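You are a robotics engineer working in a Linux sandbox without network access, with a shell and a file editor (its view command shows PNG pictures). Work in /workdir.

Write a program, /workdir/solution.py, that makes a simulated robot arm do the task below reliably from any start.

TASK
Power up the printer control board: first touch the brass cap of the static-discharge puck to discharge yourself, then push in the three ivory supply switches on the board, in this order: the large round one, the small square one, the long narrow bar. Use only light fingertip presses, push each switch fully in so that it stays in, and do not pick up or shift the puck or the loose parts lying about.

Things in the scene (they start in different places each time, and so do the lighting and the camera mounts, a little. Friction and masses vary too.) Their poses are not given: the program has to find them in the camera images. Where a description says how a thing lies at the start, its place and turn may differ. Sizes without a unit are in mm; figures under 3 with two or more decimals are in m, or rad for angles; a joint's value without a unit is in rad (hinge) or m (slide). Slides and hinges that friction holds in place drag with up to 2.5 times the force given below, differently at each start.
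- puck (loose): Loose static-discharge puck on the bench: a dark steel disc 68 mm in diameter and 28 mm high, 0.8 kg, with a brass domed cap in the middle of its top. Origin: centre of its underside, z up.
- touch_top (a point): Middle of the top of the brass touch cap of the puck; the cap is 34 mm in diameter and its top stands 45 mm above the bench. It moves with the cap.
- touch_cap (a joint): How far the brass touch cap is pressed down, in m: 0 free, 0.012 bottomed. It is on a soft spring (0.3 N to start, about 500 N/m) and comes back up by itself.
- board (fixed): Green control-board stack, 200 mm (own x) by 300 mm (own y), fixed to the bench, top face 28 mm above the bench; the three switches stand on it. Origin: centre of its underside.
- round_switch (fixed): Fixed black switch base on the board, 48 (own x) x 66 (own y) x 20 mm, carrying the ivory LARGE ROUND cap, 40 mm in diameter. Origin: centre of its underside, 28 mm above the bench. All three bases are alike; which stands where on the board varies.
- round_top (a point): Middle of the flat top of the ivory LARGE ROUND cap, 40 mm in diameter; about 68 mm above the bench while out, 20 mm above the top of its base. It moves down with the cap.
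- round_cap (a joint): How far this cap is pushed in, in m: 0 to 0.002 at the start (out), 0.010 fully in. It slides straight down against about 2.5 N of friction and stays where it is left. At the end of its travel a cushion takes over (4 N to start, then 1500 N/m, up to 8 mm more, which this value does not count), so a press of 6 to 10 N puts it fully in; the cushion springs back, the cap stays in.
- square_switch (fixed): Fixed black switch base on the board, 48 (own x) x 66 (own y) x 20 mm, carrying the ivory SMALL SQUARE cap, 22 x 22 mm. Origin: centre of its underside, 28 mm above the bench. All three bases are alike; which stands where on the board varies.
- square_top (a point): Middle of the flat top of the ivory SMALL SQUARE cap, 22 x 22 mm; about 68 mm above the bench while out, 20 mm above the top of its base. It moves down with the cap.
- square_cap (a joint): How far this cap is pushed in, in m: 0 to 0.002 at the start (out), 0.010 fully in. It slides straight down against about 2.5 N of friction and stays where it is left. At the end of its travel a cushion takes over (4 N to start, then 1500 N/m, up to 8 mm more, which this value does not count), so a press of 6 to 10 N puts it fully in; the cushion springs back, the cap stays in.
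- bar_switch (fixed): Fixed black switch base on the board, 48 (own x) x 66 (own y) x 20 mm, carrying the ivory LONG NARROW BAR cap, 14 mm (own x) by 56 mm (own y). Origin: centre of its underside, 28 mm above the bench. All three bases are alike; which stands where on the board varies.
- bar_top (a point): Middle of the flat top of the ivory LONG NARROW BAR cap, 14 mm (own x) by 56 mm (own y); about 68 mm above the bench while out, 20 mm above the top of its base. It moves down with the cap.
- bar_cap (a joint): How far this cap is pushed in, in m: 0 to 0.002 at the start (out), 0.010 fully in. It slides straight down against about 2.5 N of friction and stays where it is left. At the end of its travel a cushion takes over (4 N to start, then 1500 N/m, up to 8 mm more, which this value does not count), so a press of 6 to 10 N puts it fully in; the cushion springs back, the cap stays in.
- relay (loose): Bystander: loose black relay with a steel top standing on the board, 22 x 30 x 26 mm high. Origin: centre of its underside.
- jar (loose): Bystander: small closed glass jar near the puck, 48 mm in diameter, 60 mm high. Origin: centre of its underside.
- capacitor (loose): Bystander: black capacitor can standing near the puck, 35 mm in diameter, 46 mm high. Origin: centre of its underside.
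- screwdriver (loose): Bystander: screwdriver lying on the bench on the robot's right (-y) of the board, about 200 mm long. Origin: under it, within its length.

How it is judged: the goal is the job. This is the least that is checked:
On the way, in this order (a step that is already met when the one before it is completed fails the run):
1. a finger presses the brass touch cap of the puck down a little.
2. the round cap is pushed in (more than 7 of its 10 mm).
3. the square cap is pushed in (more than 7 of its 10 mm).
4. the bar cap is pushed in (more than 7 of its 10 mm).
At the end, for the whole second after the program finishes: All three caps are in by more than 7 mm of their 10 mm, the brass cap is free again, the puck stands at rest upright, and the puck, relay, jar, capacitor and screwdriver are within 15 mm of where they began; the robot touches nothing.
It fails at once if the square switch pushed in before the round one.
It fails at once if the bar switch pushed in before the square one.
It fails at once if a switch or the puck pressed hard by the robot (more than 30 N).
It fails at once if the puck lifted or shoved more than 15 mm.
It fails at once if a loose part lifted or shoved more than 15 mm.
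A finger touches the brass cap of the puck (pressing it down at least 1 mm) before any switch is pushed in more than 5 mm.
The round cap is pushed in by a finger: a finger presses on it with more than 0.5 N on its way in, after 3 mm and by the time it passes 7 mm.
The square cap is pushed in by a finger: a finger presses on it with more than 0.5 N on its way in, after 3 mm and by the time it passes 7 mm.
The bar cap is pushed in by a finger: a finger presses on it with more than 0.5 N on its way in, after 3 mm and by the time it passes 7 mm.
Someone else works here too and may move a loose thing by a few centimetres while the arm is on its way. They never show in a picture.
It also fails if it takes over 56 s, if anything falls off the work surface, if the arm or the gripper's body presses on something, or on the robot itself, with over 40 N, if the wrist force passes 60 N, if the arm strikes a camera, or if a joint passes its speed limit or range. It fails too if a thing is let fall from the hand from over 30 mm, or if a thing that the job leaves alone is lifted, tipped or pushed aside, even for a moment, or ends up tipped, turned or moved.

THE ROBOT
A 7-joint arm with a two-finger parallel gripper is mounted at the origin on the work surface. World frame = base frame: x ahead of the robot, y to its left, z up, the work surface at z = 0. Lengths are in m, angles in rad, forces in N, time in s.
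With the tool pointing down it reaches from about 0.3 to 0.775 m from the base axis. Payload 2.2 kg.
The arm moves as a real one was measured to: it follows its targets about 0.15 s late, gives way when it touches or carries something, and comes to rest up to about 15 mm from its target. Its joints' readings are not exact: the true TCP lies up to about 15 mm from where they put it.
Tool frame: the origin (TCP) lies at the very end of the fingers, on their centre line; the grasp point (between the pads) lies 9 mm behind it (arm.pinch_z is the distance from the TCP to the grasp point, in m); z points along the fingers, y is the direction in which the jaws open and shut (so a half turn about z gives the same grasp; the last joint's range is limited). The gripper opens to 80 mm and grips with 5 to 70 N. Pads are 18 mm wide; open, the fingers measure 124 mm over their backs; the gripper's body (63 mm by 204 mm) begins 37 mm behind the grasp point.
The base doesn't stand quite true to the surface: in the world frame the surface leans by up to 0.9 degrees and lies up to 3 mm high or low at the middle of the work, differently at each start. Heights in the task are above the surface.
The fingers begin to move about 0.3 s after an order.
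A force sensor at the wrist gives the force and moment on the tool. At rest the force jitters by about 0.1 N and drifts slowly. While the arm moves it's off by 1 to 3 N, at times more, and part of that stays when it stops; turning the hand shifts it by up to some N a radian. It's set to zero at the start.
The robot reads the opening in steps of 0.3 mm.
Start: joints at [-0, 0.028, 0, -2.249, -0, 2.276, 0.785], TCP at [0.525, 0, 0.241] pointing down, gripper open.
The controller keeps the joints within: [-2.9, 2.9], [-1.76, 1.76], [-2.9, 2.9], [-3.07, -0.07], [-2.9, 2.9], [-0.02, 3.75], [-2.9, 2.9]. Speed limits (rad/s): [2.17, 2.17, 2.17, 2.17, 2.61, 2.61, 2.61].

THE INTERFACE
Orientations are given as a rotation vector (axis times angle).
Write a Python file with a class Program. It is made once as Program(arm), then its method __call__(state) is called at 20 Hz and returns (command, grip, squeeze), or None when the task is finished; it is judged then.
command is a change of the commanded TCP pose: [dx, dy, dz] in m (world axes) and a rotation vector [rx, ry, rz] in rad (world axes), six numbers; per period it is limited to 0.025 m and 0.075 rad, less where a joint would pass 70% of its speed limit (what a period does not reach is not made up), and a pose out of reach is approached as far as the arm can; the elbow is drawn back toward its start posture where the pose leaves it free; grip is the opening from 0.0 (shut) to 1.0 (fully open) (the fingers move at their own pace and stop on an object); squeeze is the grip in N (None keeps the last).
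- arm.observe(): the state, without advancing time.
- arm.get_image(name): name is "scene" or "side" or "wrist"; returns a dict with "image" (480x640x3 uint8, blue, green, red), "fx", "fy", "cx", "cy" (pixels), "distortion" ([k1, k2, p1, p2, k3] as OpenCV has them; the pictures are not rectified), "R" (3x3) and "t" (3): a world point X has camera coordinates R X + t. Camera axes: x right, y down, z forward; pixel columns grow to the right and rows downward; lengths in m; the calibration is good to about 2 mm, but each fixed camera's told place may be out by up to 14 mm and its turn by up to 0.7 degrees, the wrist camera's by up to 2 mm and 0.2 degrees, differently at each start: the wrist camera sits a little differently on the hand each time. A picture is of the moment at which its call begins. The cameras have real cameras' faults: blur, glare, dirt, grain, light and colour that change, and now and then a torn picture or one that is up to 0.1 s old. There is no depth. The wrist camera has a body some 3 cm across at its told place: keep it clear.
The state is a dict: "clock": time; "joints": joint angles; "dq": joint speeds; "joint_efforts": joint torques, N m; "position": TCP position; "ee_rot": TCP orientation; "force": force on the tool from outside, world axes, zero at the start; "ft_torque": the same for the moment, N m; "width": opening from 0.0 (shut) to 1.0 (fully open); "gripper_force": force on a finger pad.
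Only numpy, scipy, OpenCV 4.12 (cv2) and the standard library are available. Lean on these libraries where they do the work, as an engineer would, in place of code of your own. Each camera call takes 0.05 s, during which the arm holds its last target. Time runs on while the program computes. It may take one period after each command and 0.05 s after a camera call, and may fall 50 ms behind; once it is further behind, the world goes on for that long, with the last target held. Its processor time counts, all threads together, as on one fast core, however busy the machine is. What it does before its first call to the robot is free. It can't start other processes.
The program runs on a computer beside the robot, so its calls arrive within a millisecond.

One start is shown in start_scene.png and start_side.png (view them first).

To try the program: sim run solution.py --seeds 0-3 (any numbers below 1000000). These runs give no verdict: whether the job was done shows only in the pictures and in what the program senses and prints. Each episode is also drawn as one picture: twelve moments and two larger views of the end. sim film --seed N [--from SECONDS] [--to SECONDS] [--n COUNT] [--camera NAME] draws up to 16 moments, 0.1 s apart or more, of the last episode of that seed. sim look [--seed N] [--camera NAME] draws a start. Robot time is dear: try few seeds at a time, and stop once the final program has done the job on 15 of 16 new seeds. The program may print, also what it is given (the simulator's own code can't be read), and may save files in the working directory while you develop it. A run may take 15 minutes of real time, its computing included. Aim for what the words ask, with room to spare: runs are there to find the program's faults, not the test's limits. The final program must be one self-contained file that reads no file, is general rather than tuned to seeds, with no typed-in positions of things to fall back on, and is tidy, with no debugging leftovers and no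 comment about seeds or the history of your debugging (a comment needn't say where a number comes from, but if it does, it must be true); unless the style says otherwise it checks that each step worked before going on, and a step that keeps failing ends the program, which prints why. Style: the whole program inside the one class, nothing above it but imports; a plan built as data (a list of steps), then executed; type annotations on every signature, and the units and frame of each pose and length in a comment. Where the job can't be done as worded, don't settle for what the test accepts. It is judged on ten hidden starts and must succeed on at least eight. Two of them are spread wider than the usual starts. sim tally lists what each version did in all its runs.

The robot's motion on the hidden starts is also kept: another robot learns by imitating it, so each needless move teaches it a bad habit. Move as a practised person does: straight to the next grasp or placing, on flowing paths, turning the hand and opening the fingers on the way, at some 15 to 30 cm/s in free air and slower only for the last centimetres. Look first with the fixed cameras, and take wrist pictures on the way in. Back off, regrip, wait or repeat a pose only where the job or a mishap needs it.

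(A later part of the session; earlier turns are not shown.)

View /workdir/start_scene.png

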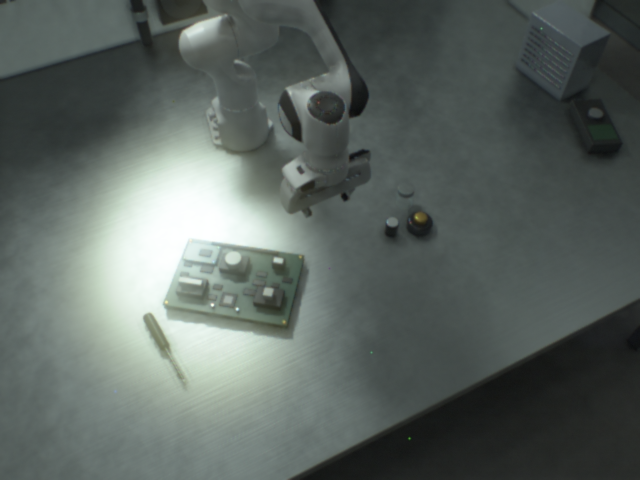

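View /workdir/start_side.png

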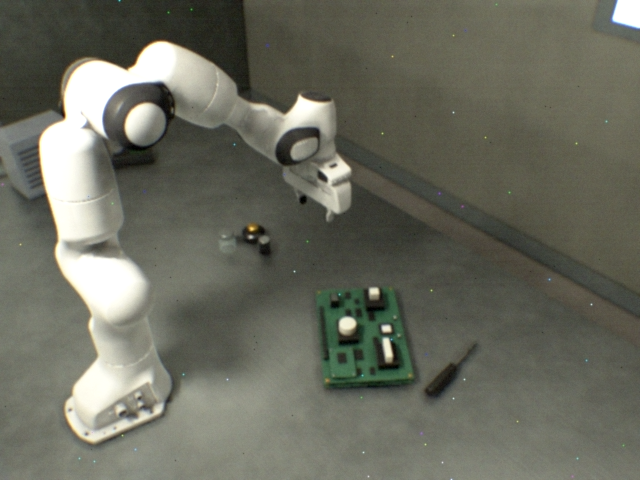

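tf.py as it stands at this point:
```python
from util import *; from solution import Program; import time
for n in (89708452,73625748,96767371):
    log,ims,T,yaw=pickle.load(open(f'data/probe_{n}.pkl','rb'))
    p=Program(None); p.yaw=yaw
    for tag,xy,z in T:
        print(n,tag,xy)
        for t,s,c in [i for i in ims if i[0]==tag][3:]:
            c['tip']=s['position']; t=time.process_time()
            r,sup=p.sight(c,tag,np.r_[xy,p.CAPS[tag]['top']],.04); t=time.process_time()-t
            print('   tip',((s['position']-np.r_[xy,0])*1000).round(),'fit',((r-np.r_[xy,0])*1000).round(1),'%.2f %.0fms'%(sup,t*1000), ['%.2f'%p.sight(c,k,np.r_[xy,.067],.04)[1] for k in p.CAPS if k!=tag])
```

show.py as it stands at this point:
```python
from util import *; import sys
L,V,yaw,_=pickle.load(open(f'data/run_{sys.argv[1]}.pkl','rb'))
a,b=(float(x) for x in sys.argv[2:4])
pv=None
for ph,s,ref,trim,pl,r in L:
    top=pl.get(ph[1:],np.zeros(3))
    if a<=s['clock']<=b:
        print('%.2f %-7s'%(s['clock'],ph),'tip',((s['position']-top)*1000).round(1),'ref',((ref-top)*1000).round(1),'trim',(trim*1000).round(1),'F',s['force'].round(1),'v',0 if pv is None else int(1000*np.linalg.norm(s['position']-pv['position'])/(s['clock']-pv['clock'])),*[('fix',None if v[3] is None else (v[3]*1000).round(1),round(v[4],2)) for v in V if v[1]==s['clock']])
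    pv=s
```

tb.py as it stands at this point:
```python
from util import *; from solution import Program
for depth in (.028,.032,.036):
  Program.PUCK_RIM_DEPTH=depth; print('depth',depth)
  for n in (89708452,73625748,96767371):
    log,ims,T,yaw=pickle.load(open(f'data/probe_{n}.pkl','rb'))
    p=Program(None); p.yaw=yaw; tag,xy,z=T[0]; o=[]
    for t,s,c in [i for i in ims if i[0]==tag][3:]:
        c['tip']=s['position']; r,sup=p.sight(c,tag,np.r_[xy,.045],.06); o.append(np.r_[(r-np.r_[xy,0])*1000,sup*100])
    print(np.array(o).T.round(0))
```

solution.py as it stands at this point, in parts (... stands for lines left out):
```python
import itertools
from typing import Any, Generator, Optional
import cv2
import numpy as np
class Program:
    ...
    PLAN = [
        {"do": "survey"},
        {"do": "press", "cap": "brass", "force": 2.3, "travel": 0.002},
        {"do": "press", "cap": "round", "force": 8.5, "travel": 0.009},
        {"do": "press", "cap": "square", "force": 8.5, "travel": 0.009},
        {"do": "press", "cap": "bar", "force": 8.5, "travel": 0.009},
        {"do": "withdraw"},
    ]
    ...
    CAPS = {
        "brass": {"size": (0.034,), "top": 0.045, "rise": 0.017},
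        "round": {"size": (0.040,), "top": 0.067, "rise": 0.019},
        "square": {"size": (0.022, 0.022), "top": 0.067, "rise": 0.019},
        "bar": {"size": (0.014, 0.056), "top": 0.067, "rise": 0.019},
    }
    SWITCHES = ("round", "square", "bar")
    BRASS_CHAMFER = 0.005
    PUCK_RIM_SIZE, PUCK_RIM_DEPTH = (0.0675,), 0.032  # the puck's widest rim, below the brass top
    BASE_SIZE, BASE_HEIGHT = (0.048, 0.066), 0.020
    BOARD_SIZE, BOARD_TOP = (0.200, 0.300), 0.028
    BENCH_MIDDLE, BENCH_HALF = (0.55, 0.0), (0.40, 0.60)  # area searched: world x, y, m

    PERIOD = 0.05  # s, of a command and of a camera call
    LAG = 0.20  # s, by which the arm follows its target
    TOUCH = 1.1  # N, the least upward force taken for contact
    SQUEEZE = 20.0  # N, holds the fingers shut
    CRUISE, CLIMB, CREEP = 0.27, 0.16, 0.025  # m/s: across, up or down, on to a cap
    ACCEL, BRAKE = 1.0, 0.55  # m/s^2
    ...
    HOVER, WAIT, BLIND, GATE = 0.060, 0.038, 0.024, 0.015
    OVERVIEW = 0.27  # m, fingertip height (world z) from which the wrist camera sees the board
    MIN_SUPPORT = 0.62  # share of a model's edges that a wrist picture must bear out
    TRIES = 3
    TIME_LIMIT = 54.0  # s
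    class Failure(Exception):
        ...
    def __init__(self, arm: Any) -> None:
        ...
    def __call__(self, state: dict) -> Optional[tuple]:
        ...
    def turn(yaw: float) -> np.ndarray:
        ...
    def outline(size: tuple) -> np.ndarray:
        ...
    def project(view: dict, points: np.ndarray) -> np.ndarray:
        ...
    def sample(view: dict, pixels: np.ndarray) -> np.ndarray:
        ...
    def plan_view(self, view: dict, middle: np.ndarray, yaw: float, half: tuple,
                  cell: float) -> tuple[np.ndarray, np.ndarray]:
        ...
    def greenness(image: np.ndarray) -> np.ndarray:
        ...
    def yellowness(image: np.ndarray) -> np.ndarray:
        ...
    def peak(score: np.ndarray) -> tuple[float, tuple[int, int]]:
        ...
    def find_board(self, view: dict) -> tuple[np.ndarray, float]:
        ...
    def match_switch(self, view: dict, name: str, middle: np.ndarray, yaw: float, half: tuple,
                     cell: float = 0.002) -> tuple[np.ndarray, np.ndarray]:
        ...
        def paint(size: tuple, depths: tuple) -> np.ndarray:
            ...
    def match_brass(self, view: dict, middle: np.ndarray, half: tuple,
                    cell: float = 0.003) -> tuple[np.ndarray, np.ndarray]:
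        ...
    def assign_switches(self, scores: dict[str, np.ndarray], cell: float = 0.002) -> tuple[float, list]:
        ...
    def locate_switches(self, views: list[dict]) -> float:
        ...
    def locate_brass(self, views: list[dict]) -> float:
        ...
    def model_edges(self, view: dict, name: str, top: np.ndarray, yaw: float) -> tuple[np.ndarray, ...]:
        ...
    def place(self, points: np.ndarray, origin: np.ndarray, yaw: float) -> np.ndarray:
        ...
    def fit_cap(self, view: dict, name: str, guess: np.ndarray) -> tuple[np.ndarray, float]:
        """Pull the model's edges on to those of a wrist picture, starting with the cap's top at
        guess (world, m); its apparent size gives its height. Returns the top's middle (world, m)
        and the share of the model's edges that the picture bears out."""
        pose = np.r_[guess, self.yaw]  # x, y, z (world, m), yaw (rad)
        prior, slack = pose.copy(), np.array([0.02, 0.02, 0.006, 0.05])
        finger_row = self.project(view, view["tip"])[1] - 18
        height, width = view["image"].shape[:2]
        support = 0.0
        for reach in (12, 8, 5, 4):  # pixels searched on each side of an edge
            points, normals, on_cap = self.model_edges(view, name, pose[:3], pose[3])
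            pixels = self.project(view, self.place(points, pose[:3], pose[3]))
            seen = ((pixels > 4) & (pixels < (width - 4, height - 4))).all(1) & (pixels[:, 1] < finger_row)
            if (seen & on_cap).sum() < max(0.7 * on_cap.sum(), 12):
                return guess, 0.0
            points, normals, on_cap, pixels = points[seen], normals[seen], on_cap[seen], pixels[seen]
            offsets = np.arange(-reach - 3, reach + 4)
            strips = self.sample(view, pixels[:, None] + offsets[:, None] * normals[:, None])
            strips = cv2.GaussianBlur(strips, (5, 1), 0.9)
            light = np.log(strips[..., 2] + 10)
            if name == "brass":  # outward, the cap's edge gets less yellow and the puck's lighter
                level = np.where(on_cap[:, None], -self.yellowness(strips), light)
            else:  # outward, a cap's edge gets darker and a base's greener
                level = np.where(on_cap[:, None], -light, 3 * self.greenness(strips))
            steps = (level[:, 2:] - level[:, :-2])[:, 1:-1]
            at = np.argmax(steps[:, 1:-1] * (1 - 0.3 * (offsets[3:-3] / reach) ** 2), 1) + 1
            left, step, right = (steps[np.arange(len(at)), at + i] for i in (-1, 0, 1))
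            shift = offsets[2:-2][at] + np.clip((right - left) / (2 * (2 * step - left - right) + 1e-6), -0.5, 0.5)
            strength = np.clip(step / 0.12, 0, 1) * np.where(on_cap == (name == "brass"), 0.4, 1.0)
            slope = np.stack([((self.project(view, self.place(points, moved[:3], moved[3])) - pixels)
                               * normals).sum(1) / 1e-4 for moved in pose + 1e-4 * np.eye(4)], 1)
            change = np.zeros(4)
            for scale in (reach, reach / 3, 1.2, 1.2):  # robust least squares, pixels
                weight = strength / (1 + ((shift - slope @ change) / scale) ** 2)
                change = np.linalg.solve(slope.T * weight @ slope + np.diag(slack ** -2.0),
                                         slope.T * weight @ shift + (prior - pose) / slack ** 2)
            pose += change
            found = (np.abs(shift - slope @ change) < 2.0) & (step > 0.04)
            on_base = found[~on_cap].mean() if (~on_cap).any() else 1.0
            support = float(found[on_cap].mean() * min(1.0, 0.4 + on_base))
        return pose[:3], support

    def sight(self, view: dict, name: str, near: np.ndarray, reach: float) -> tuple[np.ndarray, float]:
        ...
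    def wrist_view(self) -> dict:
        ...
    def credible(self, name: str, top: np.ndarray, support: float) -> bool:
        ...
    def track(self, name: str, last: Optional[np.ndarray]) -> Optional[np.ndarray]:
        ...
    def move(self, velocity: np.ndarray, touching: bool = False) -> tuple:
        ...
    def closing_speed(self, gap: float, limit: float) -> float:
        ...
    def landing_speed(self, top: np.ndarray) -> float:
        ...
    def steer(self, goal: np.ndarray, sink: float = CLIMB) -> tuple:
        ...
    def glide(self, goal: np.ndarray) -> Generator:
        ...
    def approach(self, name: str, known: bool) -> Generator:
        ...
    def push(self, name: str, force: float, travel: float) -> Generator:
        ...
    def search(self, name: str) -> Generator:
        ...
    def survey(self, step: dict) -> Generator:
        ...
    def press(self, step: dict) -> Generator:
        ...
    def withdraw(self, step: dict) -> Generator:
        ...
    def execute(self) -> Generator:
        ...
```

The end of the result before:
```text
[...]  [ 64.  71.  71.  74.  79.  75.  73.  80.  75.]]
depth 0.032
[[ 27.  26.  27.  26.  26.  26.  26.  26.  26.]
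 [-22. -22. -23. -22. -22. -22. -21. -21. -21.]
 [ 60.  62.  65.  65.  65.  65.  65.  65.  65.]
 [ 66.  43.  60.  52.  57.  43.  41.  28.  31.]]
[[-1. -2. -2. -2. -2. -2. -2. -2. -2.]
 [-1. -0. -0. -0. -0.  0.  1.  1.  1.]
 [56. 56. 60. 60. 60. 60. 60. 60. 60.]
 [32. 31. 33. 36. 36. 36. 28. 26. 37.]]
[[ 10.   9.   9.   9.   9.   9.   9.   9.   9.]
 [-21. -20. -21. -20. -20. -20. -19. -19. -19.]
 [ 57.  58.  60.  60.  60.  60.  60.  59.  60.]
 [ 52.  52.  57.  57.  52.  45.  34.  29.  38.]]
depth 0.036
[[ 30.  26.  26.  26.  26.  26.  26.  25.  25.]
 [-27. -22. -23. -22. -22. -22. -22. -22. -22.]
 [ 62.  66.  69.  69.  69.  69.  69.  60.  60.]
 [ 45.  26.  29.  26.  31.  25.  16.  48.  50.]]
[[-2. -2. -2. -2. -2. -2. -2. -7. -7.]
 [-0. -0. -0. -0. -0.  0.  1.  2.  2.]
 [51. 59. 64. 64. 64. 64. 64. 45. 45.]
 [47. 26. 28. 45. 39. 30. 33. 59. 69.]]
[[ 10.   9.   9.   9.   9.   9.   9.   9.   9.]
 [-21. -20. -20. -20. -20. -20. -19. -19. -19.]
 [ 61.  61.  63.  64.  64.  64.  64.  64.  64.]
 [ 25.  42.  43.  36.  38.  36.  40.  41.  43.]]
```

```bash
cd /workdir; sed -i 's/(.028,.032,.036)/(.021,.023,.025)/' tb.py; python3 tb.py
```

```text
depth 0.021
[[ 27.  26.  26.  26.  26.  26.  26.  26.  26.]
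 [-22. -22. -23. -22. -22. -22. -22. -21. -21.]
 [ 50.  51.  54.  54.  54.  54.  54.  54.  54.]
 [ 34.  64.  64.  60.  57.  62.  58.  65.  63.]]
[[ -1.  -2.  -2.  -2.  -2.  -2.  -2.  -2.  -2.]
 [ -1.  -0.  -0.  -0.  -0.   0.   0.   1.   1.]
 [ 46.  46.  49.  49.  49.  49.  50.  50.  50.]
 [ 51.  93.  93. 100.  95.  86.  80.  72.  72.]]
[[ 10.   9.   9.   9.   9.   9.   9.   9.   9.]
 [-21. -20. -20. -20. -20. -20. -19. -19. -19.]
 [ 47.  47.  49.  49.  49.  49.  48.  48.  48.]
 [ 50.  41.  40.  62.  48.  52.  39.  34.  30.]]
depth 0.023
[[ 27.  26.  26.  26.  26.  26.  26.  26.  26.]
 [-22. -22. -23. -22. -22. -22. -22. -21. -21.]
 [ 52.  53.  56.  56.  56.  56.  56.  57.  56.]
 [ 71.  62.  40.  31.  43.  33.  26.  39.  36.]]
[[-1. -2. -2. -2. -2. -2. -2. -2. -2.]
 [-1. -0. -0. -0. -0.  0.  1.  1.  1.]
 [48. 47. 51. 51. 51. 51. 51. 52. 52.]
 [69. 90. 83. 93. 81. 93. 95. 89. 87.]]
[[ 10.   9.   9.   9.   9.   9.   9.   9.   9.]
 [-21. -20. -20. -20. -20. -20. -19. -19. -19.]
 [ 48.  49.  51.  51.  51.  50.  50.  50.  50.]
 [ 16.  17.  14.  21.  24.  36.  66.  50.  52.]]
depth 0.025
[[ 26.  26.  26.  26.  26.  26.  26.  26.  26.]
 [-22. -22. -23. -22. -22. -22. -22. -21. -21.]
 [ 54.  55.  58.  58.  58.  58.  58.  59.  59.]
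 [ 83.  62.  67.  67.  62.  60.  71.  70.  69.]]
[[-1. -2. -2. -2. -2. -2. -2. -2. -2.]
 [-1. -0. -0. -0. -0.  0.  0.  1.  1.]
 [50. 49. 53. 53. 53. 53. 53. 53. 53.]
 [82. 81. 60. 62. 45. 55. 50. 52. 54.]]
[[ 10.   9.   9.   9.   9.   9.   9.   9.   9.]
 [-21. -20. -21. -20. -20. -20. -19. -19. -19.]
 [ 51.  51.  53.  54.  53.  53.  52.  52.  52.]
 [ 50.  24.  26.  38.  33.  16.  25.  36.  32.]]
```

```bash
cd /workdir; python3 - <<'E'
s=open('solution.py').read()
def rep(a,b):
    global s
    assert s.count(a)==1,a
    s=s.replace(a,b)
rep("(0.0675,), 0.032","(0.0675,), 0.0215")
rep("""np.where(on_cap == (name == "brass"), 0.4, 1.0)""","np.where(crisp, 1.0, 0.4)")
rep("""            offsets = np.arange""","""            crisp = on_cap != (name == "brass")  # the sharper outline: a switch's cap, the puck's rim
            offsets = np.arange""")
rep("""< 2.0) & (step > 0.04)
            on_base = found[~on_cap].mean() if (~on_cap).any() else 1.0
            support = float(found[on_cap].mean() * min(1.0, 0.4 + on_base))
""","""< np.where(crisp, 2.0, 3.5)) & (step > 0.04)
            main, other = (found[part].sum() / max(part.sum(), 1) for part in (crisp, ~crisp))
            support = float(main * min(1.0, 0.4 + other))
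""")
open('solution.py','w').write(s)
E
sed -i 's/(.021,.023,.025)/(.0215,)/' tb.py; python3 tb.py; python3 tf.py | awk '/fit/{print $(NF-4),$(NF-2),$(NF-1),$NF; next}{print}' | tr -d "[]'," | tr '\n' '|' | sed 's/|\([0-9]\{8\}\)/\n\1/g'; echo; cat solution.py wrap.txt > dev.py; sim run dev.py --seeds 1-3
```

```text
depth 0.0215
[[ 27.  26.  26.  26.  26.  26.  26.  26.  26.]
 [-22. -22. -23. -22. -22. -22. -22. -21. -21.]
 [ 51.  52.  54.  54.  54.  54.  55.  55.  55.]
 [ 98. 100. 100. 100. 100. 100. 100.  97.  97.]]
[[ -1.  -2.  -2.  -2.  -2.  -2.  -2.  -2.  -2.]
 [ -1.  -0.  -0.  -0.  -0.   0.   0.   1.   1.]
 [ 46.  46.  49.  50.  50.  50.  50.  50.  50.]
 [ 92. 100. 100. 100. 100.  99. 100.  99.  98.]]
[[ 10.   9.   9.   9.   9.   9.   9.   9.   9.]
 [-21. -20. -21. -20. -20. -20. -19. -19. -19.]
 [ 47.  47.  49.  50.  50.  49.  49.  49.  49.]
 [100. 100. 100. 100. 100.  90.  94.  93.  91.]]
89708452 brass 0.472 0.285|0.98 0.08 0.02 0.06|1.00 0.16 0.12 0.04|1.00 0.17 0.21 0.06|1.00 0.15 0.19 0.08|1.00 0.15 0.23 0.02|1.00 0.14 0.15 0.01|1.00 0.10 0.15 0.03|0.97 0.12 0.12 0.05|0.97 0.11 0.11 0.06
89708452 round  0.4665 -0.0048|0.98 0.24 0.16 0.17|0.83 0.04 0.05 0.16|1.00 0.06 0.00 0.22|1.00 0.04 0.00 0.22|1.00 0.03 0.00 0.25|1.00 0.04 0.00 0.18|1.00 0.04 0.18 0.23|1.00 0.16 0.08 0.06|1.00 0.13 0.09 0.21
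89708452 square  0.5244 -0.1308|0.90 0.05 0.29 0.00|0.97 0.08 0.15 0.27|0.97 0.04 0.12 0.26|0.92 0.04 0.14 0.28|0.92 0.03 0.13 0.27|1.00 0.02 0.14 0.22|1.00 0.03 0.11 0.34|0.98 0.03 0.07 0.32|0.98 0.03 0.13 0.31
89708452 bar 0.5807 0.0422|0.88 0.12 0.18 0.28|1.00 0.10 0.18 0.03|1.00 0.11 0.16 0.06|1.00 0.08 0.17 0.06|1.00 0.11 0.16 0.05|1.00 0.07 0.14 0.07|1.00 0.07 0.16 0.34|0.95 0.06 0.12 0.37|0.98 0.03 0.12 0.36
73625748 brass 0.586 0.291|0.92 0.13 0.17 0.15|1.00 0.11 0.19 0.13|1.00 0.05 0.00 0.04|1.00 0.07 0.02 0.03|1.00 0.09 0.03 0.00|0.99 0.19 0.18 0.00|1.00 0.17 0.30 0.21|0.99 0.19 0.15 0.15|0.98 0.22 0.13 0.16
73625748 round  0.6646 -0.142 |0.00 0.00 0.00 0.00|0.00 0.00 0.43 0.00|0.69 0.00 0.10 0.09|0.93 0.00 0.05 0.16|0.95 0.00 0.10 0.16|0.94 0.00 0.13 0.08|0.94 0.00 0.15 0.10|0.33 0.09 0.15 0.08|0.38 0.11 0.12 0.06
73625748 square 0.6201 0.0509|0.23 0.00 0.00 0.38|0.74 0.14 0.22 0.39|0.84 0.15 0.17 0.45|0.84 0.14 0.20 0.44|0.84 0.14 0.20 0.44|0.85 0.09 0.18 0.34|0.79 0.08 0.20 0.36|0.36 0.05 0.22 0.10|0.40 0.12 0.26 0.11
73625748 bar  0.5654 -0.0766|0.93 0.07 0.27 0.29|0.93 0.00 0.33 0.08|0.84 0.00 0.17 0.11|0.91 0.00 0.18 0.13|0.89 0.00 0.17 0.23|0.84 0.00 0.16 0.12|0.77 0.00 0.19 0.26|0.23 0.05 0.16 0.38|0.26 0.04 0.20 0.52
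96767371 brass 0.409 0.294|1.00 0.16 0.26 0.10|1.00 0.07 0.27 0.08|1.00 0.02 0.23 0.06|1.00 0.04 0.22 0.03|1.00 0.06 0.23 0.02|0.90 0.00 0.00 0.00|0.94 0.00 0.00 0.00|0.93 0.00 0.00 0.00|0.91 0.00 0.00 0.00
96767371 round  0.5352 -0.1267|0.00 0.00 0.00 0.00|0.00 0.07 0.00 0.00|0.98 0.16 0.14 0.12|0.98 0.07 0.19 0.22|1.00 0.07 0.17 0.09|1.00 0.12 0.15 0.05|1.00 0.10 0.04 0.07|0.00 0.00 0.08 0.10|0.00 0.00 0.03 0.00
96767371 square  0.6439 -0.0548|1.00 0.20 0.04 0.35|1.00 0.26 0.09 0.21|1.00 0.34 0.13 0.33|1.00 0.30 0.13 0.33|1.00 0.29 0.11 0.37|1.00 0.20 0.19 0.30|1.00 0.00 0.00 0.31|0.00 0.00 0.00 0.00|0.00 0.00 0.00 0.00
96767371 bar  0.6027 -0.2445|0.98 0.11 0.00 0.35|1.00 0.09 0.07 0.32|1.00 0.09 0.09 0.31|1.00 0.11 0.11 0.29|1.00 0.11 0.20 0.28|1.00 0.08 0.21 0.24|1.00 0.06 0.12 0.40|0.00 0.06 0.00 0.00|0.00 0.05 0.00 0.00|
seed 1: ran (15.31 s, 0.06 s of it while the program computed)
  peaks (forces smoothed over 0.04 s; joint_speed as a share of its limit): {'wrist_N': 11.07, 'joint_speed': 0.28}
  printed:
       t=2.7 top [0.584 0.292 0.05 ] touch-top -0.7 xy [1.2 0. ] [1.2 0.1] sup 93 96 100 100 100 97
    brass: pressed, 3.1 mm of fingertip travel
       t=6.6 top [ 0.683 -0.126  0.071] touch-top 2.3 xy [1.6 1. ] [1.5 1. ] sup 92 90 82 94 94
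    round: pressed, 13.7 mm of fingertip travel
       t=10.0 top [0.637 0.07  0.071] touch-top 3.8 xy [0.1 0.4] [0.4 0.6] sup 0 22 28 79 79 79 77
    square: pressed, 14.9 mm of fingertip travel
       t=13.2 top [ 0.583 -0.06   0.071] touch-top 2.6 xy [ 0.2 -0.1] [ 0.4 -0.2] sup 0 91 92 92 92 89
    bar: pressed, 13.8 mm of fingertip travel
    run 73625748
seed 2: ran (14.92 s, 0.12 s of it while the program computed)
  peaks (forces smoothed over 0.04 s; joint_speed as a share of its limit): {'wrist_N': 10.65, 'joint_speed': 0.29}
  printed:
       t=2.7 top [0.418 0.275 0.049] touch-top 2.3 xy [1.7 1.5] [1.7 1.5] sup 100 100 100 96 92
    brass: pressed, 3.7 mm of fingertip travel
       t=6.8 top [ 0.521 -0.146  0.069] touch-top 3.3 xy [ 1.6 -0.6] [ 1.9 -0.6] sup 98 96 92 83 87 95
    round: pressed, 14.0 mm of fingertip travel
       t=9.7 top [ 0.632 -0.075  0.072] touch-top 2.6 xy [ 0.3 -0.4] [ 0.5 -0.4] sup 0 65 100 97 100
    square: pressed, 13.8 mm of fingertip travel
       t=12.8 top [ 0.589 -0.265  0.07 ] touch-top 2.5 xy [2.6 0.2] [2.8 0.3] sup 96 100 100 100 100
    bar: pressed, 13.7 mm of fingertip travel
    run 96767371
seed 3: ran (14.67 s, 0.12 s of it while the program computed)
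  peaks (forces smoothed over 0.04 s; joint_speed as a share of its limit): {'wrist_N': 10.4, 'joint_speed': 0.36}
  printed:
       t=2.8 top [0.492 0.268 0.046] touch-top 1.4 xy [1.5 0.9] [1.5 1. ] sup 98 100 98 95 93 87
    brass: pressed, 5.1 mm of fingertip travel
       t=6.4 top [ 0.604 -0.039  0.072] touch-top 1.1 xy [1.8 0.4] [2.  0.6] sup 98 96 98 96 97
    round: pressed, 13.3 mm of fingertip travel
       t=9.4 top [ 0.551 -0.164  0.071] touch-top -0.0 xy [ 0.8 -0.2] [ 1.1 -0.1] sup 0 100 100 97 100
    square: pressed, 13.1 mm of fingertip travel
       t=12.5 top [ 0.643 -0.234  0.075] touch-top -0.0 xy [ 0.7 -0.1] [ 0.9 -0. ] sup 94 100 100 98 98
    bar: pressed, 14.7 mm of fingertip travel
    run 101332193
seed 1 drawn, picture: /workdir/pics/film_20_1.png
seed 2 drawn, picture: /workdir/pics/film_20_2.png
seed 3 drawn, picture: /workdir/pics/film_20_3.png
3 run
```

View /workdir/pics/film_20_1.png

```bash
cd /workdir; python3 show.py 73625748 1.2 7.3 | cut -c1-125; sim film --seed 1 --from 9.0 --to 10.6 --n 8 --camera wrist
```

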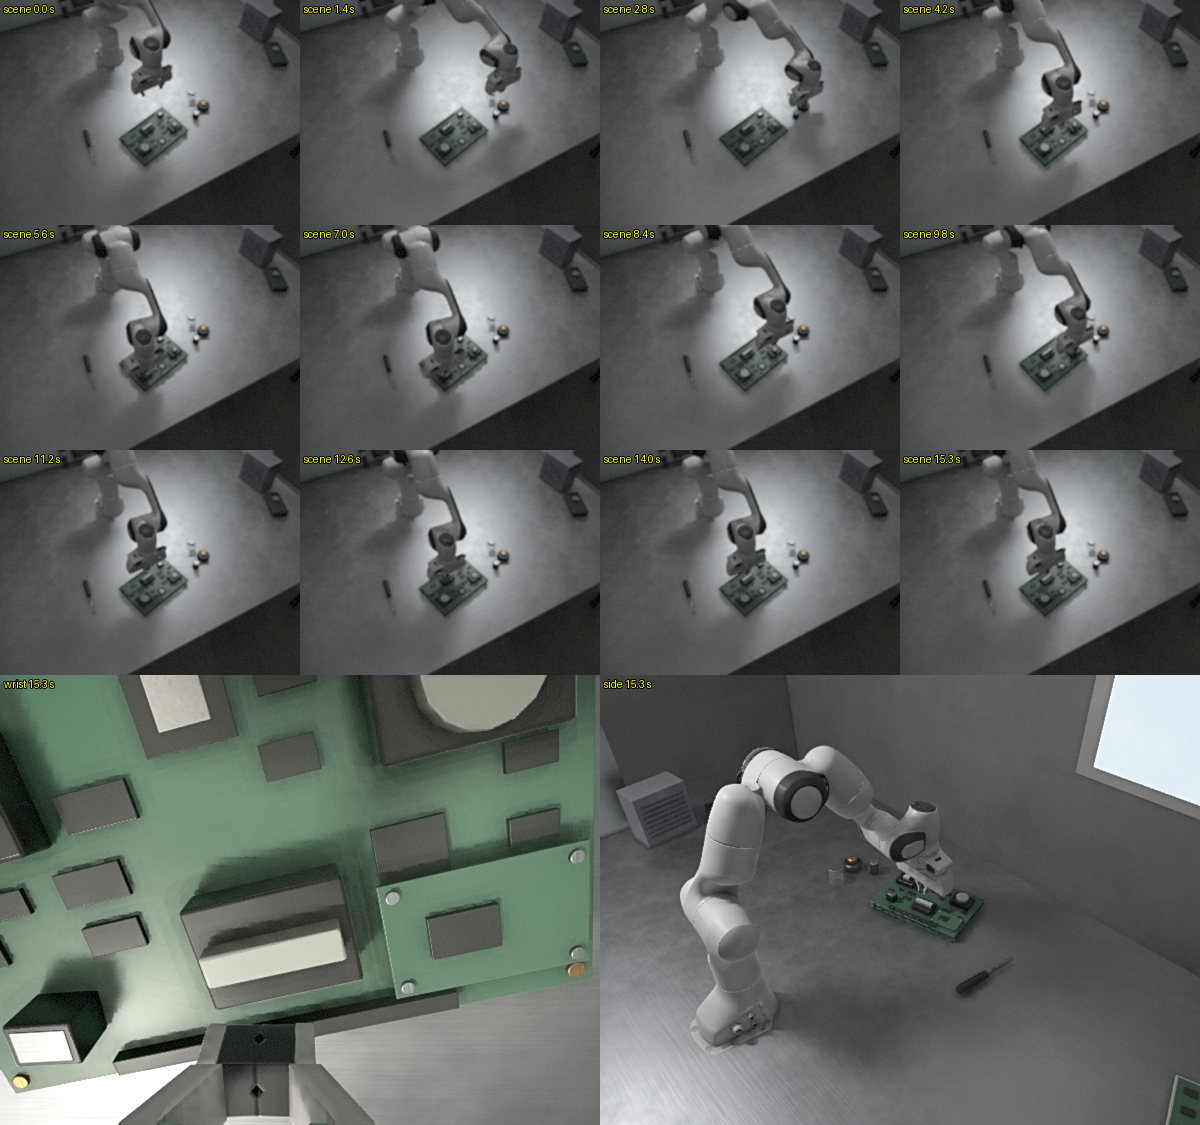

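```text
1.21 Abrass  tip [-28.8 -66.2 110.8] ref [ -3.8 -13.   77.6] trim [ 3.3  1.  -0.2] F [-0.5  0.8 -1.6] v 247 ('fix', array([58
1.31 Abrass  tip [-21.9 -44.4 102.4] ref [-2.2 -7.4 69.6] trim [ 3.5  1.1 -0.2] F [-0.3  0.8  1.1] v 243
1.36 Abrass  tip [-17.6 -33.8  98.1] ref [-0.8 -3.5 53.4] trim [ 4.   1.3 -0.3] F [0.8 0.8 1.3] v 246 ('fix', array([583.8, 2
1.46 Abrass  tip [-12.5 -15.1  85. ] ref [-0.6 -2.5 46.1] trim [ 4.3  1.3 -0.3] F [ 0.9  2.3 -0.2] v 233
1.51 Abrass  tip [-10.8  -8.8  75.7] ref [-0.1 -1.2 32.8] trim [ 5.8  1.1 -0.5] F [0.1 1.9 0.7] v 219 ('fix', array([583.9, 2
1.61 Abrass  tip [-7.9 -2.7 56.1] ref [-0.1 -0.9 28.1] trim [ 6.6  1.  -0.6] F [-0.7  2.6 -1.5] v 207
1.66 Abrass  tip [-6.5 -2.6 45.3] ref [-0.1 -0.6 18.8] trim [ 7.8  1.2 -0.6] F [-0.3  1.5 -1.2] v 189 ('fix', array([584.1, 2
1.76 Abrass  tip [-3.1 -3.4 30.1] ref [-0.1 -0.4 15.8] trim [ 8.2  1.4 -0.6] F [-0.4 -0.3 -1.1] v 156
1.81 Abrass  tip [-1.7 -4.1 23.9] ref [-0.1 -0.4 10.1] trim [ 8.3  2.1 -0.4] F [-0.1  0.4 -0.4] v 113 ('fix', array([584. , 2
1.91 Pbrass  tip [ 0.6 -3.3 16.6] ref [-0.  -0.3  8.2] trim [ 8.2  2.4 -0.4] F [ 0.5  0.1 -0.2] v 77
1.96 Pbrass  tip [ 1.3 -2.5 14.1] ref [-0.  -0.2  6.5] trim [ 8.   2.6 -0.4] F [ 0.3  0.  -0.3] v 53
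2.01 Pbrass  tip [ 1.7 -1.6 12.2] ref [-0.  -0.2  5.1] trim [ 7.7  2.7 -0.3] F [ 0.3 -0.  -0.2] v 43
2.06 Pbrass  tip [ 1.8 -0.8 10.3] ref [-0.  -0.1  3.8] trim [ 7.5  2.8 -0.3] F [-0.2  0.2 -0. ] v 41
2.11 Pbrass  tip [ 1.7 -0.   8.4] ref [-0.  -0.1  2.6] trim [ 7.2  2.7 -0.4] F [-0.1  0.4 -0.2] v 39
2.16 Pbrass  tip [1.6 0.4 6.7] ref [-0.  -0.1  1.3] trim [ 7.   2.6 -0.4] F [ 0.3  0.4 -0.4] v 36
2.21 Pbrass  tip [1.4 0.7 5.1] ref [-0.  -0.1  0.1] trim [ 6.8  2.5 -0.4] F [ 0.4  0.6 -0.4] v 32
2.26 Pbrass  tip [1.3 0.7 3.7] ref [-0.  -0.  -1.2] trim [ 6.6  2.4 -0.4] F [ 0.5  0.5 -0.1] v 27
2.31 Pbrass  tip [1.2 0.6 2.5] ref [-0.  -0.  -2.4] trim [ 6.4  2.3 -0.4] F [0.3 0.2 0.2] v 25
2.36 Pbrass  tip [1.2 0.4 1.4] ref [-0.  -0.  -3.7] trim [ 6.2  2.2 -0.4] F [0.1 0.2 0.1] v 22
2.41 Pbrass  tip [1.2 0.1 0.3] ref [-0.  -0.  -4.9] trim [ 6.1  2.2 -0.4] F [0.1 0.2 0.4] v 21
2.46 Pbrass  tip [ 1.2  0.  -0.7] ref [-0.  -0.  -6.2] trim [ 5.9  2.2 -0.4] F [-0.1  0.5  0.6] v 19
2.51 Pbrass  tip [ 1.2  0.1 -1.6] ref [-0.  -0.  -6.9] trim [ 5.9  2.2 -0.4] F [-0.1  0.6  1.2] v 17
2.56 Pbrass  tip [ 1.2  0.1 -2.4] ref [-0.  -0.  -7.6] trim [ 5.9  2.2 -0.4] F [-0.1  0.7  1.3] v 16
2.61 Pbrass  tip [ 1.2  0.1 -3.1] ref [-0.  -0.  -8.2] trim [ 5.9  2.2 -0.4] F [-0.1  0.5  2. ] v 14
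2.66 Around  tip [-95.4 420.  -20.5] ref [-96.6 419.9 -22.5] trim [ 3.5  1.3 -0.4] F [-0.1  0.4  2.4] v 13
2.71 Around  tip [-95.4 420.  -21.1] ref [-96.6 419.9 -17.5] trim [ 2.1  0.8 -0.4] F [-0.2  0.2  2.5] v 11
2.76 Around  tip [-95.3 420.  -21.5] ref [-96.6 419.9 -10. ] trim [ 1.3  0.5 -0.4] F [-0.3  0.4  2.5] v 7
2.81 Around  tip [-95.3 420.  -21.5] ref [-96.2 418.2  -2. ] trim [ 0.8  0.3 -0.4] F [-0.6 -0.1  2.9] v 1
2.86 Around  tip [-95.2 420.1 -21.2] ref [-95.2 414.1   6. ] trim [ 0.5  0.2 -0.4] F [-1.4 -0.4  1.5] v 7
2.91 Around  tip [-94.6 420.4 -19.6] ref [-93.7 407.6  14. ] trim [ 0.3  0.1 -0.4] F [-1.9 -0.6  0.3] v 33
2.96 Around  tip [-93.  420.7 -16.1] ref [-91.7 398.7  22. ] trim [-0.3 -0.  -0.2] F [-1.4  0.3 -1.3] v 77
3.01 Around  tip [-90.1 420.2 -10.4] ref [-89.1 387.3  30. ] trim [-1.2 -0.3  0.1] F [-1.3  1.2 -1.3] v 127
3.06 Around  tip [-86.2 418.   -3. ] ref [-86.  374.1  38. ] trim [-2.1 -0.7  0.3] F [-0.5  1.1 -1.3] v 174
3.11 Around  tip [-82.4 412.8   5.4] ref [-83.  361.   44.1] trim [-2.8 -1.1  0.4] F [ 0.4  1.3 -0.6] v 211
3.16 Around  tip [-79.  404.4  14.3] ref [-80.  347.8  48.4] trim [-3.3 -1.3  0.4] F [ 0.5  1.8 -0.2] v 254
3.21 Around  tip [-75.9 392.8  23.4] ref [-77.  334.6  51.6] trim [-3.7 -1.4  0.5] F [ 0.8  1.7 -1.7] v 302
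3.26 Around  tip [-72.9 378.3  32.2] ref [-73.9 321.5  53.9] trim [-3.9 -1.5  0.5] F [ 0.6  2.  -0.1] v 343
3.31 Around  tip [-70.1 362.1  40. ] ref [-70.9 308.3  55.6] trim [-4.1 -1.5  0.5] F [-0.1  1.4  0.6] v 363
3.36 Around  tip [-67.8 345.4  46.3] ref [-67.9 295.2  56.8] trim [-4.3 -1.5  0.5] F [-1.1 -0.2  0.7] v 359
3.41 Around  tip [-66.  329.3  50.7] ref [-64.9 282.   57.7] trim [-4.5 -1.4  0.5] F [ 1.  -0.8  1.2] v 337
3.46 Around  tip [-64.5 314.1  53.4] ref [-61.8 268.9  58.3] trim [-4.7 -1.3  0.5] F [-0.  -0.4  1.3] v 309
3.51 Around  tip [-63.2 300.   54.8] ref [-58.8 255.7  58.8] trim [-4.8 -1.1  0.5] F [-1.1 -0.4  0.9] v 284
3.56 Around  tip [-61.8 286.9  55.2] ref [-55.8 242.5  59.1] trim [-4.9 -1.   0.5] F [-0.8 -0.3 -0.4] v 265
3.61 Around  tip [-60.1 274.2  55.2] ref [-52.7 229.4  59.4] trim [-5.  -0.9  0.5] F [-0.1  0.2 -1.2] v 255
3.66 Around  tip [-57.9 261.7  55.1] ref [-49.7 216.2  59.5] trim [-5.1 -0.7  0.6] F [-0.3  0.3 -0.9] v 254
3.71 Around  tip [-55.4 249.   55. ] ref [-46.7 203.1  59.7] trim [-5.1 -0.6  0.6] F [ 0.   0.4 -0.4] v 258
3.76 Around  tip [-53.1 236.   55.1] ref [-43.7 189.9  59.8] trim [-5.2 -0.5  0.6] F [ 0.8  0.7 -0.5] v 264
3.81 Around  tip [-50.9 222.7  55.1] ref [-40.6 176.8  59.8] trim [-5.2 -0.4  0.6] F [ 0.5  0.  -0. ] v 269
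3.86 Around  tip [-49.  209.1  55.1] ref [-37.6 163.6  59.9] trim [-5.2 -0.3  0.6] F [-0.2  0.4 -0.7] v 273
3.91 Around  tip [-47.3 195.5  55.2] ref [-34.6 150.4  59.9] trim [-5.2 -0.2  0.6] F [-1.3  0.3 -0.8] v 273
3.96 Around  tip [-45.6 182.   55.6] ref [-31.6 137.3  59.9] trim [-5.2 -0.   0.6] F [-0.8  0.2 -2. ] v 272
4.01 Around  tip [-43.6 168.7  56.5] ref [-28.5 124.1  60. ] trim [-5.1  0.1  0.7] F [-0.5  0.7 -1.2] v 269
4.06 Around  tip [-41.5 155.6  57.8] ref [-25.5 111.   60. ] trim [-5.   0.3  0.7] F [ 0.6  0.7 -0. ] v 267
4.11 Around  tip [-39.4 142.5  59.4] ref [-22.5  97.8  60. ] trim [-5.   0.4  0.7] F [ 0.2  0.3 -0.1] v 265
4.16 Around  tip [-37.4 129.6  60.9] ref [-19.5  84.7  60. ] trim [-4.9  0.5  0.7] F [0.4 0.3 0.6] v 263
4.21 Around  tip [-35.3 116.8  62.1] ref [-16.4  71.5  60. ] trim [-4.8  0.6  0.7] F [ 0.3 -0.2  0.3] v 261
4.26 Around  tip [-35.9 100.8  53.9] ref [-12.   42.5  56. ] trim [-4.5  0.9  0.6] F [ 0.1 -0.7  0.3] v 261 ('fix', array([ 6
4.36 Around  tip [-30.9  75.5  54.3] ref [-9.  31.6 57.2] trim [-4.3  1.   0.6] F [ 1.3 -1.7  1.7] v 258
4.41 Around  tip [-28.4  65.3  55.1] ref [-4.  14.4 55.2] trim [-4.   1.   0.6] F [-0.8 -0.   0.5] v 217 ('fix', array([ 683.
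4.51 Around  tip [-21.9  43.3  57. ] ref [-2.   7.3 51.9] trim [-3.8  1.   0.6] F [0.3 0.2 0.3] v 230
4.56 Around  tip [-18.3  33.   60.7] ref [-0.1  1.2 40.9] trim [-3.3  1.1  0.6] F [ 0.8 -0.5  1.1] v 232 ('fix', array([ 683.
4.66 Around  tip [-12.9  13.   61.4] ref [ 0.1  0.2 35. ] trim [-3.   1.1  0.6] F [ 1.3 -1.6  0.9] v 207
4.71 Around  tip [-11.    5.3  60.3] ref [ 0.1  0.1 25.9] trim [-1.9  1.7  0.4] F [ 1.1 -2.6  1.3] v 163 ('fix', array([ 683.
4.81 Around  tip [-9.9 -2.7 48.4] ref [ 0.1  0.1 22. ] trim [-0.9  2.1  0.2] F [-0.  -1.2  0.7] v 143
4.86 Around  tip [-10.1  -3.7  41. ] ref [ 0.  -0.1 15.5] trim [1.9 2.7 0.1] F [ 0.3 -0.6 -0. ] v 155 ('fix', array([ 683.3, 
4.96 Around  tip [-9.8 -1.1 26.6] ref [ 0.  -0.1 13. ] trim [3.3 2.9 0.1] F [-0.9 -0.5 -1.1] v 146
5.01 Pround  tip [-9.1  0.4 21.4] ref [ 0.  -0.1 10.7] trim [4.6 2.8 0.1] F [-0.5  0.2 -0.6] v 110
5.06 Pround  tip [-7.8  1.3 17.6] ref [ 0.  -0.1  8.8] trim [5.7 2.5 0.2] F [-0.7  0.4 -0.5] v 81
5.11 Pround  tip [-6.2  1.8 14.8] ref [ 0. -0.  7.] trim [6.5 2.3 0.2] F [ 0.2  0.4 -0.3] v 66
5.16 Pround  tip [-4.5  1.9 12.6] ref [ 0.  -0.   5.5] trim [7.1 2.  0.2] F [ 0.  -0.2 -0. ] v 55
5.21 Pround  tip [-2.9  1.7 10.8] ref [ 0.  -0.   4.2] trim [7.5 1.7 0.2] F [ 0.3  0.3 -0.1] v 48
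5.26 Pround  tip [-1.4  1.5  9.2] ref [ 0. -0.  3.] trim [7.8 1.5 0.2] F [ 0.   0.4 -0.6] v 42
5.31 Pround  tip [-0.3  1.3  7.7] ref [ 0.  -0.   1.7] trim [7.8 1.3 0.2] F [-0.1  0.1 -0. ] v 37
5.36 Pround  tip [0.6 1.2 6.3] ref [ 0.  -0.   0.5] trim [7.7 1.2 0.1] F [ 0.1 -0.3  0. ] v 33
5.41 Pround  tip [1.1 1.1 4.9] ref [ 0.  -0.  -0.8] trim [7.6 1.  0.1] F [-0.  -0.2 -0.3] v 30
5.46 Pround  tip [1.5 1.1 3.6] ref [ 0. -0. -2.] trim [7.4 0.9 0.1] F [ 0.1 -0.  -0. ] v 27
5.51 Pround  tip [1.6 1.  2.3] ref [ 0.  -0.  -3.3] trim [7.1 0.7 0.1] F [0.2 0.  0.1] v 25
5.56 Pround  tip [1.7 1.  1.4] ref [ 0.  -0.  -4.5] trim [7.1 0.7 0.1] F [-1.9  0.6  4.2] v 17
5.61 Pround  tip [1.7 0.9 1.3] ref [ 0.  -0.  -5.8] trim [7.1 0.7 0.1] F [-2.7  1.   4.4] v 2
5.66 Pround  tip [1.7 0.9 1.3] ref [ 0. -0. -7.] trim [7.1 0.7 0.1] F [-2.9  1.   4.5] v 0
5.71 Pround  tip [1.7 1.  1.1] ref [ 0.  -0.  -8.3] trim [7.1 0.7 0.1] F [-2.2  0.8  4.5] v 4
5.76 Pround  tip [1.5 1.  0.8] ref [ 0.  -0.  -9.5] trim [7.1 0.7 0.1] F [-0.9  0.8  4.6] v 7
5.81 Pround  tip [1.5 1.  0.2] ref [  0.   -0.  -10.8] trim [7.1 0.7 0.1] F [-0.9  0.6  4.8] v 10
5.86 Pround  tip [ 1.5  1.  -0.6] ref [  0.  -0. -12.] trim [7.1 0.7 0.1] F [-0.6  0.6  4.9] v 16
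5.91 Pround  tip [ 1.5  1.  -1.6] ref [  0.   -0.  -13.2] trim [7.1 0.7 0.1] F [-0.8  0.9  4.8] v 21
5.96 Pround  tip [ 1.5  1.  -2.8] ref [  0.   -0.  -14.5] trim [7.1 0.7 0.1] F [-0.8  0.6  4.7] v 24
6.01 Pround  tip [ 1.5  1.  -4.2] ref [  0.   -0.  -15.6] trim [7.1 0.7 0.1] F [-0.7  0.6  5.1] v 26
6.06 Pround  tip [ 1.5  1.  -5.5] ref [  0.   -0.  -16.7] trim [7.1 0.7 0.1] F [-0.4  0.4  5.2] v 27
6.11 Pround  tip [ 1.5  1.  -6.9] ref [  0.   -0.  -17.9] trim [7.1 0.7 0.1] F [-0.6  0.9  4.9] v 26
6.16 Pround  tip [ 1.5  1.  -8.2] ref [  0.   -0.  -19.1] trim [7.1 0.7 0.1] F [-0.4  0.7  5. ] v 26
6.21 Pround  tip [ 1.5  1.  -9.3] ref [  0.   -0.  -19.8] trim [7.1 0.7 0.1] F [-1.4  0.9  6.7] v 22
6.26 Pround  tip [  1.5   1.  -10. ] ref [  0.   -0.  -20.4] trim [7.1 0.7 0.1] F [-1.7  1.   7.5] v 13
6.31 Pround  tip [  1.5   1.  -10.2] ref [  0.  -0. -21.] trim [7.1 0.7 0.1] F [-2.   0.8  7.8] v 5
6.36 Pround  tip [  1.5   1.  -10.3] ref [  0.   -0.  -21.6] trim [7.1 0.7 0.1] F [-1.9  0.8  8. ] v 2
6.41 Pround  tip [  1.5   1.  -10.4] ref [  0.   -0.  -22.3] trim [7.1 0.7 0.1] F [-1.9  0.8  8.3] v 1
6.46 Pround  tip [  1.5   1.  -10.6] ref [  0.   -0.  -22.9] trim [7.1 0.7 0.1] F [-1.9  0.7  8.4] v 2
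6.51 Pround  tip [  1.5   1.  -10.8] ref [  0.   -0.  -23.5] trim [7.1 0.7 0.1] F [-1.7  0.6  8.8] v 4
6.56 Pround  tip [  1.5   1.  -11.1] ref [  0.   -0.  -24.1] trim [7.1 0.7 0.1] F [-1.9  0.8  9.2] v 6
6.61 Asquare tip [  47.7 -191.5  -11.4] ref [  46.2 -192.5  -21.6] trim [4.3 0.4 0.1] F [-2.   0.8  9.5] v 6
6.66 Asquare tip [  47.7 -191.5  -11.7] ref [  46.2 -192.5  -16.6] trim [2.6 0.3 0.1] F [-2.2  0.6 10. ] v 5
6.71 Asquare tip [  47.7 -191.6  -11.9] ref [  46.2 -192.5   -9.1] trim [1.5 0.2 0.1] F [-2.3  0.8 10.2] v 3
6.76 Asquare tip [  47.7 -191.6  -11.9] ref [  46.2 -192.5   -1.1] trim [0.9 0.1 0.1] F [-2.6  1.5 10.4] v 1
6.81 Asquare tip [  47.9 -191.7  -11.5] ref [  46.2 -192.5    6.9] trim [0.6 0.1 0.1] F [-3.4  2.1  8.8] v 7
6.86 Asquare tip [  48.4 -191.8  -10.1] ref [  45.8 -190.8   14.9] trim [0.3 0.  0.1] F [-7.4  3.1  6.6] v 30
6.91 Asquare tip [  49.2 -192.    -7.5] ref [  44.8 -186.7   22.9] trim [0.2 0.  0.1] F [-4.   1.6  2. ] v 55
6.96 Asquare tip [  50.6 -192.6   -3.5] ref [  43.3 -180.2   30.9] trim [0.1 0.  0.1] F [-0.9  0.5 -0.7] v 85
7.01 Asquare tip [  52.5 -193.2    1.8] ref [  41.1 -171.2   38.9] trim [-0.8  0.1  0.2] F [-0.8 -0.6 -1.2] v 112
7.06 Asquare tip [  54.9 -192.7    8.4] ref [  38.4 -160.    45.7] trim [-2.   0.3  0.4] F [ 0.3 -1.4 -1. ] v 141
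7.11 Asquare tip [  56.5 -189.7   16. ] ref [  35.4 -147.5   50.5] trim [-3.2  0.7  0.6] F [ 0.1 -0.5 -0. ] v 165
7.16 Asquare tip [  56.9 -183.9   24.1] ref [  32.3 -134.4   53.1] trim [-4.1  0.9  0.7] F [ 0.  -0.5 -0.1] v 200
7.21 Asquare tip [  56.  -174.9   32.2] ref [  29.1 -121.2   55. ] trim [-4.7  1.   0.7] F [ 0.2 -2.  -0.6] v 242
7.26 Asquare tip [  53.7 -163.    39.8] ref [  26.  -108.1   56.4] trim [-5.1  1.1  0.7] F [ 0.7 -2.6  0.5] v 286
picture: /workdir/pics/part_0_1.png
```

View /workdir/pics/part_0_1.png

```bash
cd /workdir; sim run dev.py --seeds 4-9 | grep -v drawn
```

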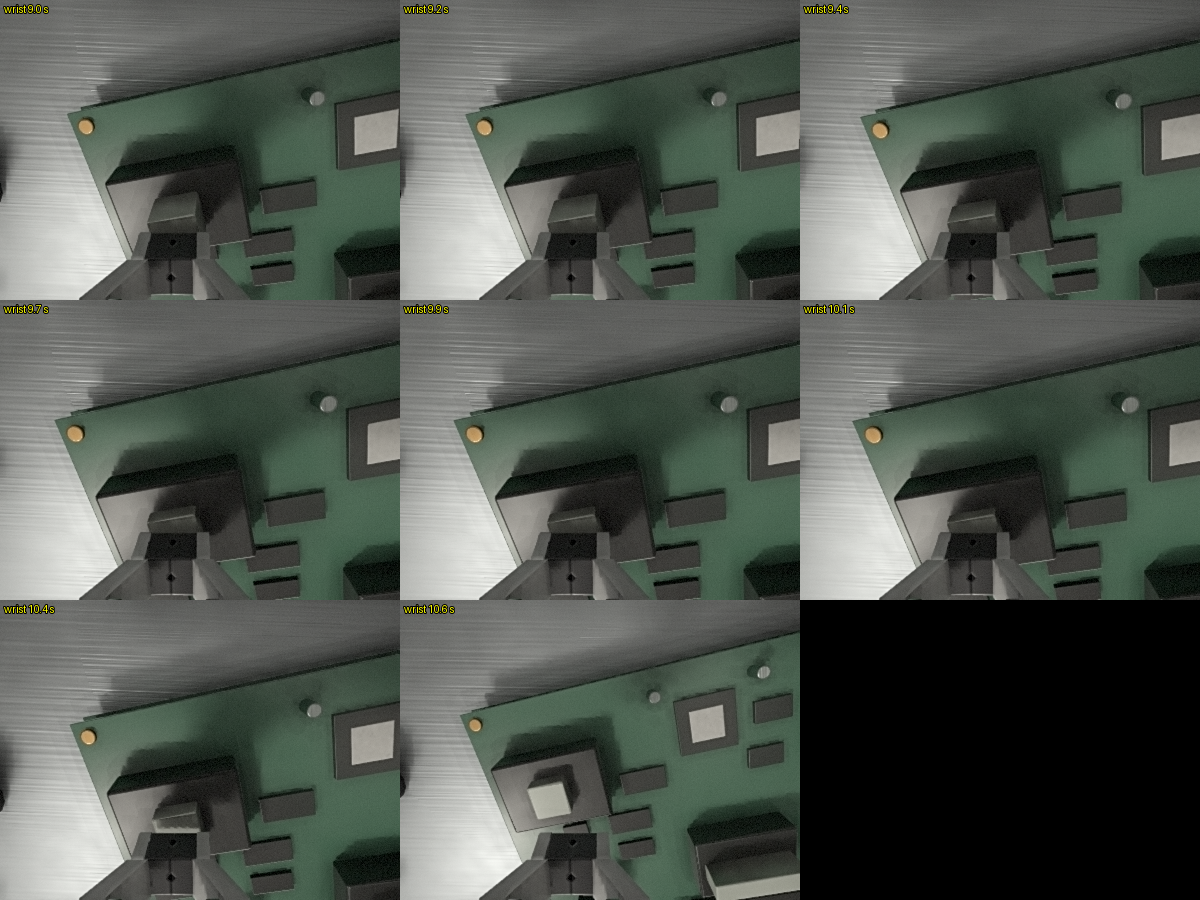

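```text
seed 4: ran (14.5 s, 0.15 s of it while the program computed)
  peaks (forces smoothed over 0.04 s; joint_speed as a share of its limit): {'wrist_N': 10.8, 'joint_speed': 0.33}
  printed:
       t=2.5 top [0.474 0.213 0.05 ] touch-top 1.9 xy [1.7 0.9] [1.7 1. ] sup 100 100 100 98 98 100
    brass: pressed, 3.6 mm of fingertip travel
       t=6.3 top [ 0.595 -0.227  0.073] touch-top 5.6 xy [0.5 0.8] [0.8 0.4] sup 89 87 79 100 98
    round: pressed, 13.6 mm of fingertip travel
       t=9.4 top [ 0.574 -0.026  0.071] touch-top 5.7 xy [-1.3 -0.4] [-0.3 -0.5] sup 30 88 80 100 100
    square: pressed, 14.0 mm of fingertip travel
       t=12.3 top [ 0.505 -0.133  0.073] touch-top 4.4 xy [0.5 0.1] [0.8 0.1] sup 0 0 90 97 92 91
    bar: pressed, 13.9 mm of fingertip travel
    run 87648369
seed 5: ran (14.49 s, 0.14 s of it while the program computed)
  peaks (forces smoothed over 0.04 s; joint_speed as a share of its limit): {'wrist_N': 10.52, 'joint_speed': 0.32}
  printed:
       t=2.7 top [0.438 0.311 0.05 ] touch-top 2.4 xy [1.2 1.4] [1.2 1.4] sup 94 95 100 100 97 80
    brass: pressed, 3.7 mm of fingertip travel
       t=6.0 top [0.468 0.023 0.071] touch-top 2.8 xy [1.5 1.1] [1.7 1.4] sup 95 92 92 100 100
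    round: pressed, 14.6 mm of fingertip travel
       t=9.2 top [ 0.556 -0.087  0.071] touch-top 2.1 xy [1.3 0.3] [1.3 0.5] sup 79 92 74 88 100
    square: pressed, 14.5 mm of fingertip travel
       t=12.3 top [0.56  0.118 0.071] touch-top 3.8 xy [ 2.4 -0.3] [ 2.6 -0.1] sup 0 68 90 98 97
    bar: pressed, 13.4 mm of fingertip travel
    run 80648330
seed 6: ran (15.75 s, 0.15 s of it while the program computed)
  peaks (forces smoothed over 0.04 s; joint_speed as a share of its limit): {'wrist_N': 10.63, 'joint_speed': 0.4}
  printed:
       t=3.1 top [0.518 0.385 0.055] touch-top -1.5 xy [1.5 0.3] [1.5 0.4] sup 98 86 95 98 94
    brass: pressed, 3.9 mm of fingertip travel
       t=7.5 top [ 0.395 -0.185  0.074] touch-top 2.4 xy [ 1.4 -1.4] [ 1.4 -1.4] sup 95 89 87 92 93
    round: pressed, 14.1 mm of fingertip travel
       t=10.3 top [ 0.47  -0.074  0.072] touch-top 2.7 xy [ 2.1 -0.5] [ 2.1 -0.6] sup 0 86 78 90 100 95
    square: pressed, 13.1 mm of fingertip travel
       t=13.6 top [ 0.489 -0.276  0.075] touch-top 2.3 xy [ 1.4 -0. ] [ 1.4 -0.2] sup 85 90 83 96 96
    bar: pressed, 14.5 mm of fingertip travel
    run 94057318
seed 7: ran (14.92 s, 0.22 s of it while the program computed)
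  peaks (forces smoothed over 0.04 s; joint_speed as a share of its limit): {'wrist_N': 11.01, 'joint_speed': 0.32}
  printed:
       t=3.1 top [0.485 0.328 0.054] touch-top -1.2 xy [1.6 0.6] [1.6 0.6] sup 98 100 100 96 100
    brass: pressed, 3.7 mm of fingertip travel
       t=6.6 top [0.581 0.055 0.074] touch-top 2.3 xy [2.  0.6] [2.1 0.9] sup 0 91 95 100 96 98
    round: pressed, 12.2 mm of fingertip travel
       t=9.7 top [ 0.521 -0.053  0.073] touch-top 3.0 xy [0.8 0.5] [1.2 0.7] sup 0 0 100 90 88 88 74
    square: pressed, 14.3 mm of fingertip travel
       t=12.8 top [ 0.611 -0.132  0.076] touch-top 1.2 xy [0.7 0.3] [0.9 0.5] sup 97 100 100 100 100
    bar: pressed, 15.2 mm of fingertip travel
    run 66533410
seed 8: ran (14.56 s, 0.06 s of it while the program computed)
  peaks (forces smoothed over 0.04 s; joint_speed as a share of its limit): {'wrist_N': 10.45, 'joint_speed': 0.29}
  printed:
       t=2.6 top [0.419 0.225 0.048] touch-top 1.1 xy [1.5 0.9] [1.5 1. ] sup 100 98 98 98 96 95
    brass: pressed, 4.7 mm of fingertip travel
       t=6.1 top [ 0.536 -0.084  0.072] touch-top 1.4 xy [1.9 0.4] [1.9 0.3] sup 87 93 93 98 97
    round: pressed, 13.3 mm of fingertip travel
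       t=9.0 top [0.621 0.011 0.072] touch-top 1.2 xy [1.1 0.3] [1.2 0.1] sup 0 75 95 100 100
    square: pressed, 13.0 mm of fingertip travel
       t=12.4 top [ 0.643 -0.182  0.074] touch-top 1.8 xy [1.6 0.9] [1.8 0.8] sup 0 92 93 96 98 98
    bar: pressed, 14.4 mm of fingertip travel
    run 101651841
seed 9: ran (15.52 s, 0.12 s of it while the program computed)
  peaks (forces smoothed over 0.04 s; joint_speed as a share of its limit): {'wrist_N': 10.84, 'joint_speed': 0.51}
  printed:
       t=2.8 top [0.503 0.287 0.047] touch-top 0.4 xy [1.5 0.2] [1.4 0.3] sup 100 98 100 98 98
    brass: pressed, 4.0 mm of fingertip travel
       t=7.2 top [ 0.576 -0.286  0.072] touch-top 2.9 xy [ 0.8 -0.1] [ 0.9 -0.4] sup 0 98 96 100 100 98
    round: pressed, 13.3 mm of fingertip travel
       t=10.3 top [ 0.469 -0.202  0.072] touch-top 2.0 xy [ 1.2 -0.3] [ 1.3 -0.3] sup 0 0 87 100 100 100
    square: pressed, 14.3 mm of fingertip travel
       t=13.4 top [ 0.548 -0.093  0.072] touch-top 2.4 xy [ 1.9 -1. ] [ 1.9 -1. ] sup 0 41 91 96 96 97
    bar: pressed, 14.9 mm of fingertip travel
    run 96179478
6 run
```

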